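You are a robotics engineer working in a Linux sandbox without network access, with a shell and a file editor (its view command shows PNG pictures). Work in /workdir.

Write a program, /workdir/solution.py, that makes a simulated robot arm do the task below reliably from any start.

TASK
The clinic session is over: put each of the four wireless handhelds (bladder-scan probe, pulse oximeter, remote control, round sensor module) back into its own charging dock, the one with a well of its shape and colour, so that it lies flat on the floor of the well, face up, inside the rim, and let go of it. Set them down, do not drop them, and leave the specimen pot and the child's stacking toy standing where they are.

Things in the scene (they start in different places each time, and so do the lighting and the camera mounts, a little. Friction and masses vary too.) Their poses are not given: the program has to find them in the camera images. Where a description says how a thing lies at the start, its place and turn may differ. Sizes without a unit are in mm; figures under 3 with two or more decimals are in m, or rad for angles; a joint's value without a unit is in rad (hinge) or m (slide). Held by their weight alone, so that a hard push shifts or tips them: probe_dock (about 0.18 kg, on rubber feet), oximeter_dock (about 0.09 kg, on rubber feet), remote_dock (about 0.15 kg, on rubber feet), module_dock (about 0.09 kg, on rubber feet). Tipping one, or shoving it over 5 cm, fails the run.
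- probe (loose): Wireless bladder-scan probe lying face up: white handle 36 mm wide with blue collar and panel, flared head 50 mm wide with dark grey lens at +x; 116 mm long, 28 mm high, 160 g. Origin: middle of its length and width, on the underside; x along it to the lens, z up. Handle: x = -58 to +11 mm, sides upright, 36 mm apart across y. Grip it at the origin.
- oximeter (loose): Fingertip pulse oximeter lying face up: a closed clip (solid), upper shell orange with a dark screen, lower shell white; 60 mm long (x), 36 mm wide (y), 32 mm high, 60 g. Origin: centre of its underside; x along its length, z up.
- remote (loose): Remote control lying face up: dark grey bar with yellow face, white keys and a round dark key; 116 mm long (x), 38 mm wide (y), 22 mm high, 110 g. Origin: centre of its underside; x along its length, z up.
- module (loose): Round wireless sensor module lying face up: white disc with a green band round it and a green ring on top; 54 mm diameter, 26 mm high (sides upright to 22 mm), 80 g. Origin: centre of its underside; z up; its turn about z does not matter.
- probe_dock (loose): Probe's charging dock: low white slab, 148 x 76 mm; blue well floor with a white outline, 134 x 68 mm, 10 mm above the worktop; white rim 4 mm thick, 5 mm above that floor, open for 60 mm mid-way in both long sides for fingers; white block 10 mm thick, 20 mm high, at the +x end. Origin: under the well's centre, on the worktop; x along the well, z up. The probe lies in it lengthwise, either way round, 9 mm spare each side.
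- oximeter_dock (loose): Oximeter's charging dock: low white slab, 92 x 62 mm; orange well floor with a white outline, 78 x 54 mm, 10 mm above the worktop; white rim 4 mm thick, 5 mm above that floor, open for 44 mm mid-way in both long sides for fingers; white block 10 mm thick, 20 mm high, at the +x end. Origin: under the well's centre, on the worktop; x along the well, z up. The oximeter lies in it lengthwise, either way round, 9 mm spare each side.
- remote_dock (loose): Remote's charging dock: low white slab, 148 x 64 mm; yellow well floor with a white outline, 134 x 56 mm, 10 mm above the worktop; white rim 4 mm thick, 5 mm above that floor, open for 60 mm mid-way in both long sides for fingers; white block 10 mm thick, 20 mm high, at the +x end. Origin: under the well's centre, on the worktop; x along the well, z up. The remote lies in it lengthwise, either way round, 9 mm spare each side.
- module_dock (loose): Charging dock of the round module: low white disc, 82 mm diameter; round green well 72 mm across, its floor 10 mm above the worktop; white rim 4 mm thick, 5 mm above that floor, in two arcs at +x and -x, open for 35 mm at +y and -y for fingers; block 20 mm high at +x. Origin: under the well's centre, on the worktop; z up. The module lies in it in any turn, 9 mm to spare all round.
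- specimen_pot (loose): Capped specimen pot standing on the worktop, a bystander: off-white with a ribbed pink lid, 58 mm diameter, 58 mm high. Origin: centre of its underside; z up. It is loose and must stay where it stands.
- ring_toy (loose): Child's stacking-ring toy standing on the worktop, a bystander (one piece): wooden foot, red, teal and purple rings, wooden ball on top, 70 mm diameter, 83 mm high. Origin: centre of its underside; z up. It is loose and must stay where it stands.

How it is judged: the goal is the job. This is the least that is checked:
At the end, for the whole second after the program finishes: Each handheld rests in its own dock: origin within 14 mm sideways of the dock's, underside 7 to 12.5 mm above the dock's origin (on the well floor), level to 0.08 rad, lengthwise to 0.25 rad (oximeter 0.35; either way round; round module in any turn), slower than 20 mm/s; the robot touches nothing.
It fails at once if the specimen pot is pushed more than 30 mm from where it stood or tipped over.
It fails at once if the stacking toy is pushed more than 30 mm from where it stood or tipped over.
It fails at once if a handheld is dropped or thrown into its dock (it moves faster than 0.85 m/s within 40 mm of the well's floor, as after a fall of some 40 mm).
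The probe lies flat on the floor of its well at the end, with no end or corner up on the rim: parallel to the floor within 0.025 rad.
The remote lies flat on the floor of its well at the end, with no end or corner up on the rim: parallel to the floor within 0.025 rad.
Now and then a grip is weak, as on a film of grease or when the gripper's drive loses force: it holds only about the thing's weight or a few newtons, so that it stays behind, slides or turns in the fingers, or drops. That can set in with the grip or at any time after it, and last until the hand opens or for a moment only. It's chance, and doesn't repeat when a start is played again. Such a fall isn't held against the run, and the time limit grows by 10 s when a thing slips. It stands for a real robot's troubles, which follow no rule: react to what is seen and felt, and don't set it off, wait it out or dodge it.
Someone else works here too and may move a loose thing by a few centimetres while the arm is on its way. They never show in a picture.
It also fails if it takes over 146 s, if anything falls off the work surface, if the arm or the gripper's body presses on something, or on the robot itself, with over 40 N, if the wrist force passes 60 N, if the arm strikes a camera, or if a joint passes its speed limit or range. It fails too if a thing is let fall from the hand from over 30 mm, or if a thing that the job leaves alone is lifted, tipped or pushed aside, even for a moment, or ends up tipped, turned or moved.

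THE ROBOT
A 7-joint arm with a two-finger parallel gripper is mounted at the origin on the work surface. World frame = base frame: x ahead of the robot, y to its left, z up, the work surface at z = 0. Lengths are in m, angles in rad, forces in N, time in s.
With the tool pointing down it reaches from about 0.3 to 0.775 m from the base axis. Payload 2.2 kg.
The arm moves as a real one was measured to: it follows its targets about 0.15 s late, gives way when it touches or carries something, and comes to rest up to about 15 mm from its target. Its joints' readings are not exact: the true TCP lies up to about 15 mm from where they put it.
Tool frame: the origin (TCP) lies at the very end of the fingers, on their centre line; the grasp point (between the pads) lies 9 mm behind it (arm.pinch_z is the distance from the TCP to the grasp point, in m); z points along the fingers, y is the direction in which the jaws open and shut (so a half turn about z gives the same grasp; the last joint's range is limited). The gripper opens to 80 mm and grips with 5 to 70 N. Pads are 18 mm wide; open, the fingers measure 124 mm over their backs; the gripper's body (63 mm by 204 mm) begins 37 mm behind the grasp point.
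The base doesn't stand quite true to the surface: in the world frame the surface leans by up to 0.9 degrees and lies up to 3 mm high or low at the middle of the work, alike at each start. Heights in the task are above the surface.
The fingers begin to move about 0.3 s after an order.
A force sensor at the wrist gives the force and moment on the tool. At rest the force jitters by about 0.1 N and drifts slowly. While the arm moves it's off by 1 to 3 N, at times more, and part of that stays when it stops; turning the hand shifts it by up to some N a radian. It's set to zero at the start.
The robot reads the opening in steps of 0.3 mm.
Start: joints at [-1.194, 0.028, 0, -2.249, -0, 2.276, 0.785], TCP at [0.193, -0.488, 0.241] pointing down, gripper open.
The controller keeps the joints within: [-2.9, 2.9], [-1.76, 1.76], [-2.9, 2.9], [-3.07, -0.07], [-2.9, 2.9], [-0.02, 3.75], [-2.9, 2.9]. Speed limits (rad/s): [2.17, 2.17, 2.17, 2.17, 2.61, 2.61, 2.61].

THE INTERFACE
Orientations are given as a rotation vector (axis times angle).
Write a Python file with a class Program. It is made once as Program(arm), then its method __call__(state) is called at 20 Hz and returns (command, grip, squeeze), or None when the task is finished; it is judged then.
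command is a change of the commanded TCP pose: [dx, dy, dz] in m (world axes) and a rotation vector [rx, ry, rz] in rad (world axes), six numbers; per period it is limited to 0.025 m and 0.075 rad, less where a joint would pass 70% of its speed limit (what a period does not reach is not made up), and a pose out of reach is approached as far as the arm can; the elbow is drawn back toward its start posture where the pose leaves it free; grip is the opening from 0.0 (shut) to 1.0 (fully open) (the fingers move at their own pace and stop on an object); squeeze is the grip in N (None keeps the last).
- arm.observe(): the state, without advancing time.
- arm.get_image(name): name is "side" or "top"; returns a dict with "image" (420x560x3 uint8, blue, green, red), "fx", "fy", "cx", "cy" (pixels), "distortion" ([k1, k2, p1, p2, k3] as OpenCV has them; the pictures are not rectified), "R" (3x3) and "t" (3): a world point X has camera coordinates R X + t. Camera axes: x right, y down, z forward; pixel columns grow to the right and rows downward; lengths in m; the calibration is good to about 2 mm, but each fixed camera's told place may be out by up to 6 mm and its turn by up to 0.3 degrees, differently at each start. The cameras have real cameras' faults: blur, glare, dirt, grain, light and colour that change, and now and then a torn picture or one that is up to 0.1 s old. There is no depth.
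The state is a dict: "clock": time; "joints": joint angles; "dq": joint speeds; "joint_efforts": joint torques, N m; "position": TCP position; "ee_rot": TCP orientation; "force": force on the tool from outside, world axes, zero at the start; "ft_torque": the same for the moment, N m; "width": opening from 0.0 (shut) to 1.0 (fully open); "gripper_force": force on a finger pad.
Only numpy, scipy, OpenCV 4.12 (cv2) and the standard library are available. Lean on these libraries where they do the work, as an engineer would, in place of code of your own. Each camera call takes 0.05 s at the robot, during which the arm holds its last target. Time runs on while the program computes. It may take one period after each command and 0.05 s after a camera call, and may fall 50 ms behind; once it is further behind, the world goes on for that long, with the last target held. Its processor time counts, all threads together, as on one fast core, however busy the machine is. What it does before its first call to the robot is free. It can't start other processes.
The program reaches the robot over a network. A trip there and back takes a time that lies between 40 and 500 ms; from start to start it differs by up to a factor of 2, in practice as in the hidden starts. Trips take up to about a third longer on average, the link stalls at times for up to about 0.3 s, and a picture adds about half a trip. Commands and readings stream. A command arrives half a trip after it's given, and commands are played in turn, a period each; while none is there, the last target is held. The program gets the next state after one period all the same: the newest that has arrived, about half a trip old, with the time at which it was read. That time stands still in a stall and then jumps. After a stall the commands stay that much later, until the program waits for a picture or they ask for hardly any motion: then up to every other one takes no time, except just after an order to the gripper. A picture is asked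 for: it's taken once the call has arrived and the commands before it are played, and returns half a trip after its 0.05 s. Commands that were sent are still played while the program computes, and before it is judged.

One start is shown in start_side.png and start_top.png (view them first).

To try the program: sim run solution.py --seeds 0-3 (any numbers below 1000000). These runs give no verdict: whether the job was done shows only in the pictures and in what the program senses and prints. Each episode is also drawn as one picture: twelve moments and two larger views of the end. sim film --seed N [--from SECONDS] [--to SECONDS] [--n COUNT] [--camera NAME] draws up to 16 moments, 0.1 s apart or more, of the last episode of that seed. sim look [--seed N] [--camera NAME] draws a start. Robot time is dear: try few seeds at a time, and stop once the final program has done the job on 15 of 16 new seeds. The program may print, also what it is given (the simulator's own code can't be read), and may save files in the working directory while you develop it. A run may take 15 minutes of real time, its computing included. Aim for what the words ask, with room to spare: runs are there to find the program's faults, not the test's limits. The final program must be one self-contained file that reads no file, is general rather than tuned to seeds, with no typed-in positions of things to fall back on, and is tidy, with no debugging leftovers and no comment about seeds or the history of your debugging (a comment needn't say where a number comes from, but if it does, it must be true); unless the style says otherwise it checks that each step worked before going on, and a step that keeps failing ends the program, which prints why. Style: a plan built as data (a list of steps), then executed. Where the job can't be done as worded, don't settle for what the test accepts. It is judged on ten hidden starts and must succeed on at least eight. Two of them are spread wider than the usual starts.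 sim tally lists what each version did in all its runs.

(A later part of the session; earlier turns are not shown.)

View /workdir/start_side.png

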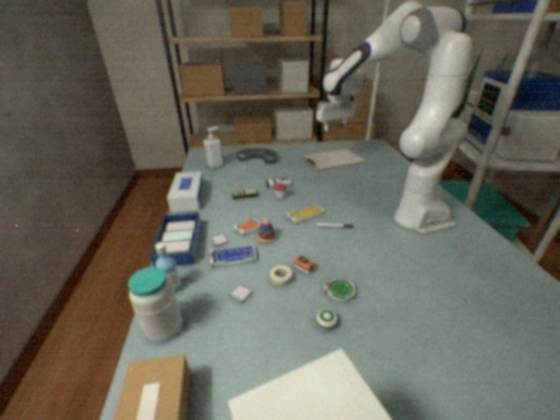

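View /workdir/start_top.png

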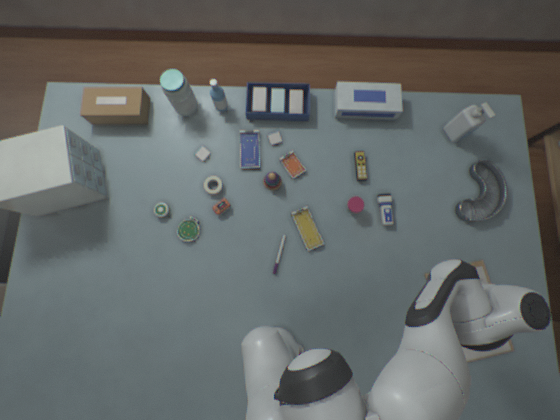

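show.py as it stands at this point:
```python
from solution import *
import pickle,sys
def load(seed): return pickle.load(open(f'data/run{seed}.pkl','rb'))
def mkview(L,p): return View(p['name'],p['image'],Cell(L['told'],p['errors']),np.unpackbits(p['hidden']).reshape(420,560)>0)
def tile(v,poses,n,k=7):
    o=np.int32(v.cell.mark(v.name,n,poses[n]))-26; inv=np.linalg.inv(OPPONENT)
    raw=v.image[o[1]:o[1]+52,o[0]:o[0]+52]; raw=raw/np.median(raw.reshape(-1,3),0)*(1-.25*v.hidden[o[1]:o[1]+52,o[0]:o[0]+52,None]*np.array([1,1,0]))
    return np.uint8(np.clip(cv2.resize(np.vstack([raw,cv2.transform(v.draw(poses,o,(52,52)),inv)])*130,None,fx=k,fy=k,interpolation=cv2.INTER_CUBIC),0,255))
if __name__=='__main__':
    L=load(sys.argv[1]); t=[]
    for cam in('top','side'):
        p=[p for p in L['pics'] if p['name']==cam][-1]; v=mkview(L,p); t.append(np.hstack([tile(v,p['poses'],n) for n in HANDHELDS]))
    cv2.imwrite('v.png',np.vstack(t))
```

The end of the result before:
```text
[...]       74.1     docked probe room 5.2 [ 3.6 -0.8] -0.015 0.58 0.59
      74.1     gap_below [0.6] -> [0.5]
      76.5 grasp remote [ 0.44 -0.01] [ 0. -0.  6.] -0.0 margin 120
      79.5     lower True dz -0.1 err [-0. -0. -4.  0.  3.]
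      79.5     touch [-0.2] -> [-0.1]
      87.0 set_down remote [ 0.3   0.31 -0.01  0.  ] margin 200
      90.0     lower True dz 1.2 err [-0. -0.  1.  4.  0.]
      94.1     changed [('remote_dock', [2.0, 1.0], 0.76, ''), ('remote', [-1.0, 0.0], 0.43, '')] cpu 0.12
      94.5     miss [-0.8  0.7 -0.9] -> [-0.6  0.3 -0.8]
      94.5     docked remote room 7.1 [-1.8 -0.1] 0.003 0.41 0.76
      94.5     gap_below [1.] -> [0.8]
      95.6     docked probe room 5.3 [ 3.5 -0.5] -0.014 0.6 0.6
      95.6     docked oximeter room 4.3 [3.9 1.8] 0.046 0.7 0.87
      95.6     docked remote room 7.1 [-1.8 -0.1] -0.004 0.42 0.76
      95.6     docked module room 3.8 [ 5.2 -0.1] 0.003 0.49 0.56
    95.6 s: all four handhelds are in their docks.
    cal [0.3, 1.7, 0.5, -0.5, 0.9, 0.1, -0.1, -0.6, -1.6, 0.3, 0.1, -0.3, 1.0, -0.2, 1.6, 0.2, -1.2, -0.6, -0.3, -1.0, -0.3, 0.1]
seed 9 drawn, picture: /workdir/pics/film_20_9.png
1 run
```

```bash
cd /workdir; python3 - <<'E'
from show import *
L=load(2); t=[]
for cam in('top','side'):
    r=[]
    for T in (30,48,64.8,80.1,125.4):
        p=[p for p in L['pics'] if p['name']==cam and p['st']['clock']<=T][-1]; v=mkview(L,p); r.append(tile(v,p['poses'],'probe_dock'))
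    t.append(np.hstack(r))
cv2.imwrite('v.png',np.vstack(t))
for s in L['states']:
    if 69.8<s['clock']<77.5: print(round(s['clock'],2),(s['position']*1e3).round(1),(s['target'][:3]*1e3).round(1),s['force'].round(1),s['ft_torque'].round(2),round(s['width']*80,1),round(s['gripper_force'],1))
E
```

View /workdir/v.png

```text
69.83 [482.1 433.9  30.9] [481.6 437.3  21.9] [-0.   0.  -0.2] [0.05 0.01 0.  ] 57.9 0.0
69.84 [482.1 433.9  30.8] [481.6 437.3  21.2] [ 0.1  0.1 -0.2] [ 0.06  0.   -0.  ] 57.9 0.0
69.89 [482.4 434.3  30.1] [481.6 437.3  20.4] [ 0.1  0.2 -0.3] [ 0.05 -0.    0.01] 57.9 0.0
69.99 [482.9 434.8  28.6] [481.6 437.3  19.7] [-0.2  0.2 -0.1] [ 0.06 -0.01 -0.01] 57.9 0.0
70.03 [483.1 434.9  28.2] [481.6 437.3  18.9] [-0.2  0.  -0.1] [0.05 0.   0.  ] 57.9 0.0
70.05 [483.1 435.   27.8] [481.6 437.3  18.2] [-0.2  0.2 -0.1] [ 0.06 -0.   -0.01] 57.9 0.0
70.12 [483.4 435.1  26.8] [481.6 437.3  18.2] [-0.1  0.2  0.2] [ 0.04  0.01 -0.01] 57.9 0.0
70.17 [483.6 435.2  26.1] [481.6 437.3  18.2] [-0.1  0.5  0.2] [ 0.03  0.01 -0.  ] 57.9 0.0
70.23 [483.7 435.2  25.3] [481.6 437.3  18.2] [-0.1  0.4  0. ] [ 0.05 -0.02 -0.  ] 57.9 0.0
70.28 [483.9 435.2  24.5] [481.6 437.3  18.2] [-0.1  0.5  0.1] [ 0.02  0.01 -0.01] 57.9 0.0
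70.33 [484.  435.2  23.7] [481.6 437.3  18.2] [0.1 0.4 0.4] [ 0.05  0.01 -0.01] 57.9 0.0
70.38 [484.  435.2  22.9] [481.6 437.3  18.2] [-0.1  0.3  0.3] [ 0.04 -0.01 -0.01] 57.9 0.0
70.43 [484.1 435.1  22.2] [481.6 437.3  18.2] [-0.1  0.1 -0. ] [ 0.03 -0.01 -0.01] 57.9 0.0
70.48 [484.1 435.1  21.6] [481.6 437.3  18.2] [ 0.   0.2 -0.3] [ 0.01 -0.01 -0.01] 57.9 0.0
70.54 [484.2 435.2  21.2] [481.6 437.3  18.2] [-0.1  0.3 -0.1] [ 0.02 -0.    0.01] 57.9 0.0
70.58 [484.3 435.3  21.2] [481.6 437.3  18.2] [-0.1  0.1 -0.1] [0.02 0.   0.02] 57.9 0.0
70.63 [484.4 435.4  21.2] [481.6 437.3  18.2] [-0.1 -0.1 -0. ] [ 0.02  0.02 -0.  ] 57.9 0.0
70.69 [484.5 435.6  21.4] [481.6 437.3  18.2] [-0.1  0.   0.2] [ 0.03 -0.01 -0.01] 57.9 0.0
70.73 [484.5 435.7  21.4] [481.6 437.3  18.2] [0.1 0.1 0.1] [ 0.04  0.02 -0.01] 57.9 0.0
70.78 [484.5 435.7  21.5] [481.6 437.3  18.2] [0.1 0.2 0.2] [ 0.03 -0.01 -0.  ] 57.9 0.0
70.82 [484.5 435.8  21.5] [481.6 437.3  18.2] [0.  0.1 0.1] [ 0.02 -0.   -0.01] 57.9 0.0
70.88 [484.5 435.8  21.5] [481.6 437.3  18.2] [-0.  -0.1  0.2] [ 0.03  0.   -0.  ] 57.6 0.0
70.92 [484.5 435.8  21.5] [481.6 437.3  18.2] [-0.   0.   0.2] [ 0.04  0.01 -0.01] 55.3 0.0
70.98 [484.5 435.8  21.5] [481.6 437.3  18.2] [-0.1  0.1  0.2] [ 0.03 -0.01  0.01] 50.2 0.0
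71.03 [484.5 435.8  21.5] [481.6 437.3  18.2] [-1.  -1.1  0.1] [-0.21  0.18  0.03] 45.5 0.4
71.08 [484.5 435.7  21.5] [481.6 437.3  18.2] [-0.3 -0.4  0.2] [-0.08  0.08  0.01] 40.7 0.2
71.13 [484.6 435.8  21.5] [481.6 437.3  18.2] [-0.2 -0.1  0.5] [ 0.01  0.   -0.  ] 35.9 0.7
71.17 [484.6 435.8  21.5] [481.6 437.3  18.2] [-0.1 -0.   0.2] [ 0.02 -0.02  0.  ] 35.6 50.0
71.23 [484.6 435.8  21.5] [481.6 437.3  18.2] [-0.1 -0.1  0.1] [ 0.02 -0.01  0.01] 35.6 50.0
71.28 [484.6 435.8  21.5] [481.6 437.3  18.9] [ 0.1 -0.1  0.1] [-0.   -0.02  0.02] 35.6 50.0
71.33 [484.6 435.8  21.5] [481.6 437.3  20.4] [ 0.  -0.   0.2] [ 0.01 -0.02  0.02] 35.6 50.0
71.38 [484.6 435.8  21.5] [481.6 437.3  22.7] [-0.1  0.   0.1] [ 0.   -0.03  0.02] 35.6 50.0
71.44 [484.6 435.8  21.5] [481.6 437.3  25.7] [-0.   0.1  0.1] [ 0.   -0.02  0.02] 35.6 50.0
71.48 [484.6 435.8  21.5] [481.6 437.3  28.7] [0.  0.2 0.1] [ 0.01 -0.02 -0.01] 35.6 50.0
71.53 [484.6 435.8  21.5] [481.6 437.3  31.7] [0.1 0.  0.1] [-0.   -0.01  0.01] 35.6 50.0
71.58 [484.6 435.8  21.5] [481.6 437.3  34.7] [-0.2 -0.1 -0. ] [-0.03  0.03  0.  ] 35.6 50.0
71.62 [484.7 435.8  21.5] [481.6 437.3  37.7] [-0.1  0.1 -1.2] [-0.03 -0.02 -0.01] 35.6 50.0
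71.67 [484.7 436.   21.6] [481.6 437.3  40.7] [-0.3  0.2 -1.7] [-0.01  0.    0.  ] 35.6 50.0
71.71 [484.9 436.2  21.9] [481.6 437.3  44.4] [-0.4 -0.1 -1.7] [-0.    0.02  0.01] 35.6 50.0
71.76 [485.5 436.8  22.5] [481.6 437.3  48.9] [-0.3  0.3 -1.8] [ 0.01  0.03 -0.  ] 35.6 50.0
71.83 [487.  438.3  24.4] [481.6 437.3  54.2] [-0.4 -0.5 -2.2] [-0.17  0.1   0.03] 35.6 50.0
71.88 [487.9 439.1  26.2] [481.6 437.3  60.2] [-0.6  0.1 -2.4] [-0.07  0.06 -0.01] 35.6 50.0
71.92 [488.7 439.7  28.1] [481.6 437.3  66.9] [-0.1  0.4 -2.3] [ 0.02 -0.01 -0.01] 35.6 50.0
71.98 [489.8 440.7  31.5] [481.6 437.3  74.4] [ 0.1  0.9 -2.1] [-0.02  0.04 -0.  ] 35.6 50.0
72.03 [490.8 441.6  34.3] [481.6 437.3  82.4] [-0.3  0.1 -2. ] [-0.02  0.03  0.01] 35.6 50.0
72.08 [491.9 442.7  37.8] [481.6 437.3  90.4] [ 0.3 -0.1 -1.9] [-0.    0.02  0.01] 35.6 50.0
72.13 [493.1 443.8  41.9] [481.6 437.3  98.4] [ 0.5  0.2 -1.2] [-0.02  0.    0.  ] 35.6 50.0
72.19 [493.9 444.6  46.4] [481.6 437.3 106.4] [ 0.4 -0.3 -1.8] [-0.01  0.04 -0.01] 35.6 50.0
72.23 [494.4 445.   50.3] [481.6 437.3 113.5] [-0.3 -0.5 -1.8] [-0.03  0.05 -0.02] 35.6 50.0
72.28 [495.  445.6  56. ] [481.6 437.3 118.8] [ 0.3 -0.  -1.7] [-0.    0.04 -0.01] 35.6 50.0
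72.33 [495.5 446.   61.6] [481.6 437.3 122.3] [ 0.3 -0.  -1.8] [-0.01  0.04  0.01] 35.6 50.0
72.38 [496.  446.6  69.3] [480.9 436.3 122.4] [ 0.7  0.1 -0.6] [-0.02  0.05 -0.02] 35.6 50.0
72.43 [496.6 447.1  79.3] [480.  434.9 122.5] [ 0.8  0.5 -0.5] [-0.01  0.02 -0.01] 35.6 50.0
72.44 [496.7 447.2  80.8] [479.1 433.5 122.7] [ 0.5  0.7 -0.5] [-0.01  0.04  0.01] 35.6 50.0
72.49 [497.  447.5  89.9] [478.2 432.1 122.8] [-0.1  0.3 -1.8] [-0.02  0.02 -0.02] 35.6 50.0
72.57 [497.1 447.6 103.3] [477.6 431.2 122.9] [-0.1  1.5 -2. ] [0.02 0.02 0.01] 35.6 50.0
72.59 [497.  447.5 107.4] [477.6 431.2 122.9] [-0.1  0.7 -1.6] [ 0.01  0.02 -0.01] 35.6 50.0
72.67 [496.2 446.8 117.6] [477.6 431.2 122.9] [ 0.4  0.6 -0.5] [ 0.01 -0.01  0.  ] 35.6 50.0
72.73 [494.9 445.5 122.6] [477.6 431.2 122.9] [0.1 0.4 0.3] [ 0.02  0.   -0.01] 35.6 50.0
72.78 [493.6 444.  123.4] [477.6 431.2 122.9] [-0.2  0.1 -0.6] [0.01 0.01 0.01] 35.6 50.0
72.83 [491.9 442.1 122.4] [477.6 431.2 122.9] [-0.5  0.2 -1.4] [-0.01  0.03  0.01] 35.6 50.0
72.88 [490.6 440.4 120.9] [477.6 431.2 122.9] [-0.7 -0.1 -2.3] [-0.02  0.04 -0.02] 35.6 50.0
72.92 [489.3 438.7 119.1] [477.6 431.2 122.9] [-0.8 -0.7 -2.1] [-0.05  0.08  0.02] 35.6 50.0
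72.96 [488.7 437.8 118.1] [477.6 431.2 122.9] [-0.2 -0.2 -2.3] [-0.05  0.04 -0.02] 35.6 50.0
73.03 [488.2 437.  117.3] [477.7 431.3 122.9] [-0.2 -0.1 -2.1] [-0.05  0.03  0.01] 35.6 50.0
73.67 [488.2 437.5 118.6] [477.7 431.3 122.1] [-0.1  0.3 -1.7] [ 0.01  0.02 -0.01] 35.6 50.0
73.76 [488.2 437.5 118.6] [477.7 431.3 120.6] [-0.   0.1 -1.8] [-0.01  0.02  0.  ] 35.6 50.0
73.81 [488.2 437.5 118.6] [477.7 431.3 118.4] [-0.   0.2 -1.8] [0.04 0.01 0.03] 35.6 50.0
73.84 [488.2 437.5 118.6] [477.7 431.3 115.4] [-0.1  0.2 -1.6] [ 0.01 -0.    0.  ] 35.6 19.5
73.9 [488.2 437.5 118.6] [477.7 431.3 111.6] [-0.1  0.1 -1.3] [-0.01  0.03 -0.01] 35.6 14.1
73.93 [488.2 437.5 118.6] [477.7 431.3 107.1] [ 0.1  0.2 -1.8] [ 0.01 -0.01  0.01] 35.6 50.0
73.97 [488.1 437.4 118.5] [477.7 431.3 101.9] [ 0.   0.2 -1.5] [ 0.02 -0.01 -0.01] 35.6 50.0
74.04 [487.8 437.1 118.1] [477.7 431.3  96.4] [ 0.   0.4 -1.3] [0.01 0.   0.  ] 35.6 50.0
74.1 [487.2 436.5 117.2] [477.7 431.3  90.9] [ 0.1  0.2 -1.2] [ 0.05 -0.03 -0.01] 35.6 50.0
74.14 [486.4 435.7 116.2] [477.7 431.3  85.4] [ 0.4  0.4 -1.6] [ 0.03 -0.03 -0.02] 35.6 50.0
74.18 [485.3 434.7 114.8] [477.7 431.3  79.9] [ 0.6  0.4 -1.6] [ 0.02 -0.03 -0.01] 35.6 50.0
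74.23 [483.6 433.  112.6] [477.7 431.3  74.4] [ 0.5  0.7 -1.4] [ 0.04 -0.05 -0.01] 35.6 50.0
74.3 [480.8 430.4 109. ] [477.7 431.3  68.9] [ 0.   0.9 -1.4] [ 0.03 -0.02 -0.02] 35.6 50.0
74.33 [479.4 429.1 106.8] [477.7 431.3  63.4] [-0.4  0.3 -1.1] [0.   0.01 0.01] 35.6 50.0
74.4 [477.1 427.  101.5] [477.7 431.3  58. ] [ 0.5  0.3 -1.4] [ 0.02 -0.02 -0.01] 35.6 50.0
74.46 [475.6 425.5  95.7] [477.7 431.3  53.4] [-0.3 -0.2 -0.9] [ 0.03 -0.01  0.  ] 35.6 50.0
74.5 [474.7 424.7  91. ] [477.7 431.3  49.3] [-1.   0.1 -1.6] [ 0.02 -0.02  0.01] 35.6 50.0
74.56 [473.7 423.8  84. ] [477.7 431.3  45.8] [-0.4  0.  -1.8] [ 0.03 -0.03 -0.  ] 35.6 50.0
74.61 [473.2 423.3  77.9] [477.7 431.3  42.7] [-0.1  0.6 -1.7] [ 0.03 -0.01 -0.  ] 35.6 50.0
74.65 [473.  423.1  72.8] [477.7 431.3  40.1] [ 0.1  0.7 -1.5] [ 0.04 -0.02  0.  ] 35.6 50.0
74.69 [472.8 422.9  67.9] [477.7 431.3  37.7] [-0.5  0.4 -1.6] [ 0.05 -0.04 -0.  ] 35.6 50.0
74.74 [472.6 422.7  62.2] [477.7 431.3  35.7] [-0.3 -0.  -2.2] [ 0.04 -0.03  0.01] 35.6 50.0
74.79 [472.5 422.5  56.9] [477.7 431.3  34. ] [ 0.2  0.3 -2.4] [ 0.06 -0.03  0.  ] 35.6 50.0
74.85 [472.4 422.4  51.3] [477.7 431.3  32.5] [ 0.   1.  -2.1] [ 0.06 -0.04 -0.01] 35.6 50.0
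74.9 [472.3 422.3  47.3] [477.7 431.3  31.1] [-0.3  0.1 -2.1] [ 0.04 -0.02 -0.  ] 35.6 50.0
74.92 [472.3 422.3  46.1] [477.7 431.3  30. ] [ 0.1  0.1 -2.2] [ 0.03 -0.03  0.  ] 35.6 50.0
74.96 [472.3 422.4  43.4] [477.7 431.3  29. ] [-0.2 -0.  -2. ] [ 0.04 -0.02  0.01] 35.6 50.0
75.04 [472.7 422.7  39.4] [477.7 431.3  28.1] [-0.2 -0.2 -1.8] [ 0.03 -0.01 -0.  ] 35.6 50.0
75.07 [472.9 422.9  38.5] [477.7 431.3  27.3] [ 0.   0.  -1.8] [ 0.02 -0.01 -0.01] 35.6 50.0
75.14 [473.7 423.6  36.3] [477.7 431.3  26.6] [-0.1  0.1 -1.9] [ 0.03 -0.01 -0.01] 35.6 50.0
75.21 [474.4 424.4  34.6] [477.7 431.3  25.8] [ 0.4  0.  -1.6] [ 0.04 -0.01  0.  ] 35.6 50.0
75.25 [474.9 424.8  33.7] [477.7 431.3  25.1] [ 0.1  0.1 -1.2] [ 0.03 -0.02 -0.01] 35.6 50.0
75.31 [475.6 425.4  32.3] [477.7 431.3  24.3] [ 0.   0.2 -1.6] [ 0.04 -0.01 -0.  ] 35.6 50.0
75.35 [476.1 425.8  31.5] [477.7 431.3  23.6] [-0.3  0.1 -1.6] [ 0.02 -0.03  0.  ] 35.6 50.0
75.4 [476.7 426.3  30.5] [477.7 431.3  22.8] [-0.2  0.2 -2. ] [ 0.04 -0.01  0.01] 35.6 50.0
75.45 [477.2 426.8  29.6] [477.7 431.3  22.1] [-0.3  0.2 -1.8] [ 0.03 -0.01 -0.01] 35.6 50.0
75.49 [477.6 427.2  28.9] [477.7 431.3  21.3] [-0.2  0.2 -2. ] [ 0.03 -0.02  0.02] 35.6 50.0
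75.54 [478.1 427.7  28.2] [477.7 431.3  20.6] [-0.2  0.1 -1.6] [ 0.03 -0.   -0.  ] 35.6 50.0
75.6 [478.6 428.1  27.4] [477.7 431.3  19.8] [-0.4  0.5 -1.4] [ 0.04 -0.01  0.01] 35.6 50.0
75.65 [479.  428.4  26.7] [477.7 431.3  19.8] [-0.9 -0.6  1.5] [-0.11  0.3   0.05] 35.6 50.0
75.7 [479.4 428.9  26.7] [477.7 431.3  19.8] [-0.6 -0.4  1.2] [-0.05  0.27  0.03] 35.6 50.0
75.72 [479.7 429.1  26.8] [477.7 431.3  19.8] [-0.3  0.  -0.2] [0.   0.09 0.01] 35.6 50.0
75.78 [479.9 429.4  26.7] [477.7 431.3  19.8] [-0.7 -0.5  1. ] [-0.07  0.2   0.04] 35.6 50.0
75.86 [480.2 429.7  26.6] [477.7 431.3  19.8] [-0.7 -0.6  2.9] [-0.11  0.41  0.05] 35.6 50.0
75.91 [480.3 429.8  26.6] [477.7 431.3  19.8] [-0.7 -0.9  3.2] [-0.14  0.4   0.05] 35.6 50.0
75.95 [480.3 429.9  26.5] [477.7 431.3  19.8] [-1.1 -1.2  4.1] [-0.18  0.51  0.06] 35.6 50.0
75.99 [480.4 429.9  26.5] [477.7 431.3  19.8] [-1.1 -1.   3.8] [-0.15  0.47  0.05] 35.6 50.0
76.03 [480.4 430.   26.5] [477.7 431.3  19.8] [-1.  -0.9  3.5] [-0.16  0.44  0.04] 35.6 50.0
76.08 [480.4 430.   26.5] [477.7 431.3  19.8] [-1.  -0.9  3.7] [-0.15  0.45  0.06] 35.6 50.0
76.15 [480.4 430.   26.5] [477.7 431.3  19.8] [-0.9 -1.   3.7] [-0.16  0.45  0.03] 35.6 50.0
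76.19 [480.4 430.   26.5] [477.7 431.3  19.8] [-1.  -1.   3.7] [-0.15  0.46  0.06] 35.6 50.0
76.25 [480.4 429.9  26.5] [477.7 431.3  19.8] [-0.9 -1.   3.9] [-0.16  0.45  0.07] 35.6 50.0
76.31 [480.4 430.   26.5] [477.7 431.3  19.8] [-0.9 -1.   3.7] [-0.15  0.47  0.05] 35.6 50.0
76.33 [480.4 430.   26.5] [477.7 431.3  19.8] [-1.  -1.   3.7] [-0.15  0.45  0.05] 35.6 50.0
76.33 [480.4 430.   26.5] [477.7 431.3  19.8] [-1.  -1.   3.7] [-0.15  0.45  0.05] 35.6 50.0
76.45 [480.4 430.   26.2] [477.7 431.3  19.8] [-0.   0.   0.4] [0.01 0.03 0.  ] 38.2 0.0
76.5 [480.3 429.9  25.4] [477.7 431.3  19.8] [-0.3 -0.   0.2] [ 0.03  0.01 -0.02] 42.3 0.0
76.54 [480.3 429.9  24.6] [477.7 431.3  19.8] [-0.1  0.2  0. ] [ 0.02  0.01 -0.  ] 46.1 0.0
76.59 [480.3 429.9  23.7] [477.7 431.3  19.8] [-0.1  0.   0.2] [ 0.01  0.01 -0.  ] 50.9 0.0
76.64 [480.5 430.   23.1] [477.7 431.3  20.6] [-0.1  0.1  0.1] [ 0.02 -0.01  0.  ] 52.8 0.0
76.68 [480.6 430.1  22.8] [477.7 431.3  22.1] [-0.1  0.3 -0.1] [0.03 0.   0.  ] 53.4 0.0
76.75 [480.8 430.3  22.8] [477.7 431.3  24.3] [ 0.1  0.2 -0.1] [ 0.03 -0.01 -0.01] 53.7 0.0
76.79 [480.9 430.4  22.9] [477.7 431.3  27.3] [-0.   0.1 -0. ] [ 0.01 -0.   -0.01] 54.1 0.0
76.84 [481.  430.5  23. ] [477.7 431.3  30.3] [-0.2  0.3  0. ] [ 0.03 -0.   -0.  ] 54.1 0.0
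76.9 [481.1 430.6  23.1] [477.7 431.3  33.3] [-0.2  0.1 -0. ] [ 0.03 -0.01  0.  ] 54.1 0.0
76.95 [481.1 430.6  23.1] [477.7 431.3  36.3] [-0.2  0.  -0. ] [ 0.01  0.03 -0.  ] 54.1 0.0
77.0 [481.3 430.8  23.3] [477.7 431.3  39.3] [-0.2 -0.  -0.3] [-0.    0.01 -0.01] 54.1 0.0
77.04 [481.6 431.   23.6] [477.7 431.3  43.1] [-0.1  0.   0. ] [0.   0.02 0.  ] 54.1 0.0
77.1 [482.4 431.8  24.4] [477.7 431.3  47.6] [-0.5  0.  -0.3] [0.   0.03 0.  ] 54.1 0.0
77.15 [483.4 432.7  25.5] [477.7 431.3  52.8] [-0.4 -0.2 -0.3] [ 0.01 -0.01  0.01] 54.1 0.0
77.17 [483.9 433.1  26.2] [477.7 431.3  58.8] [ 0.2 -0.  -0.2] [0.03 0.02 0.01] 54.1 0.0
77.25 [485.4 434.5  29.2] [477.7 431.3  65.6] [ 0.1  0.2 -0.1] [0.02 0.01 0.01] 54.1 0.0
77.29 [486.2 435.2  31.3] [477.7 431.3  73.1] [-0.1  0.6 -0.2] [ 0.01  0.05 -0.01] 54.1 0.0
77.33 [487.  436.   33.8] [477.7 431.3  81.1] [-0.2  0.7  0. ] [-0.01  0.03 -0.01] 54.1 0.0
77.36 [487.6 436.5  35.5] [477.7 431.3  89.1] [ 0.2  0.4 -0.5] [-0.01  0.05 -0.01] 54.1 0.0
77.45 [489.7 438.5  42.5] [477.7 431.3  97.1] [ 0.2 -0.  -0.7] [-0.05  0.06  0.01] 54.1 0.2
```

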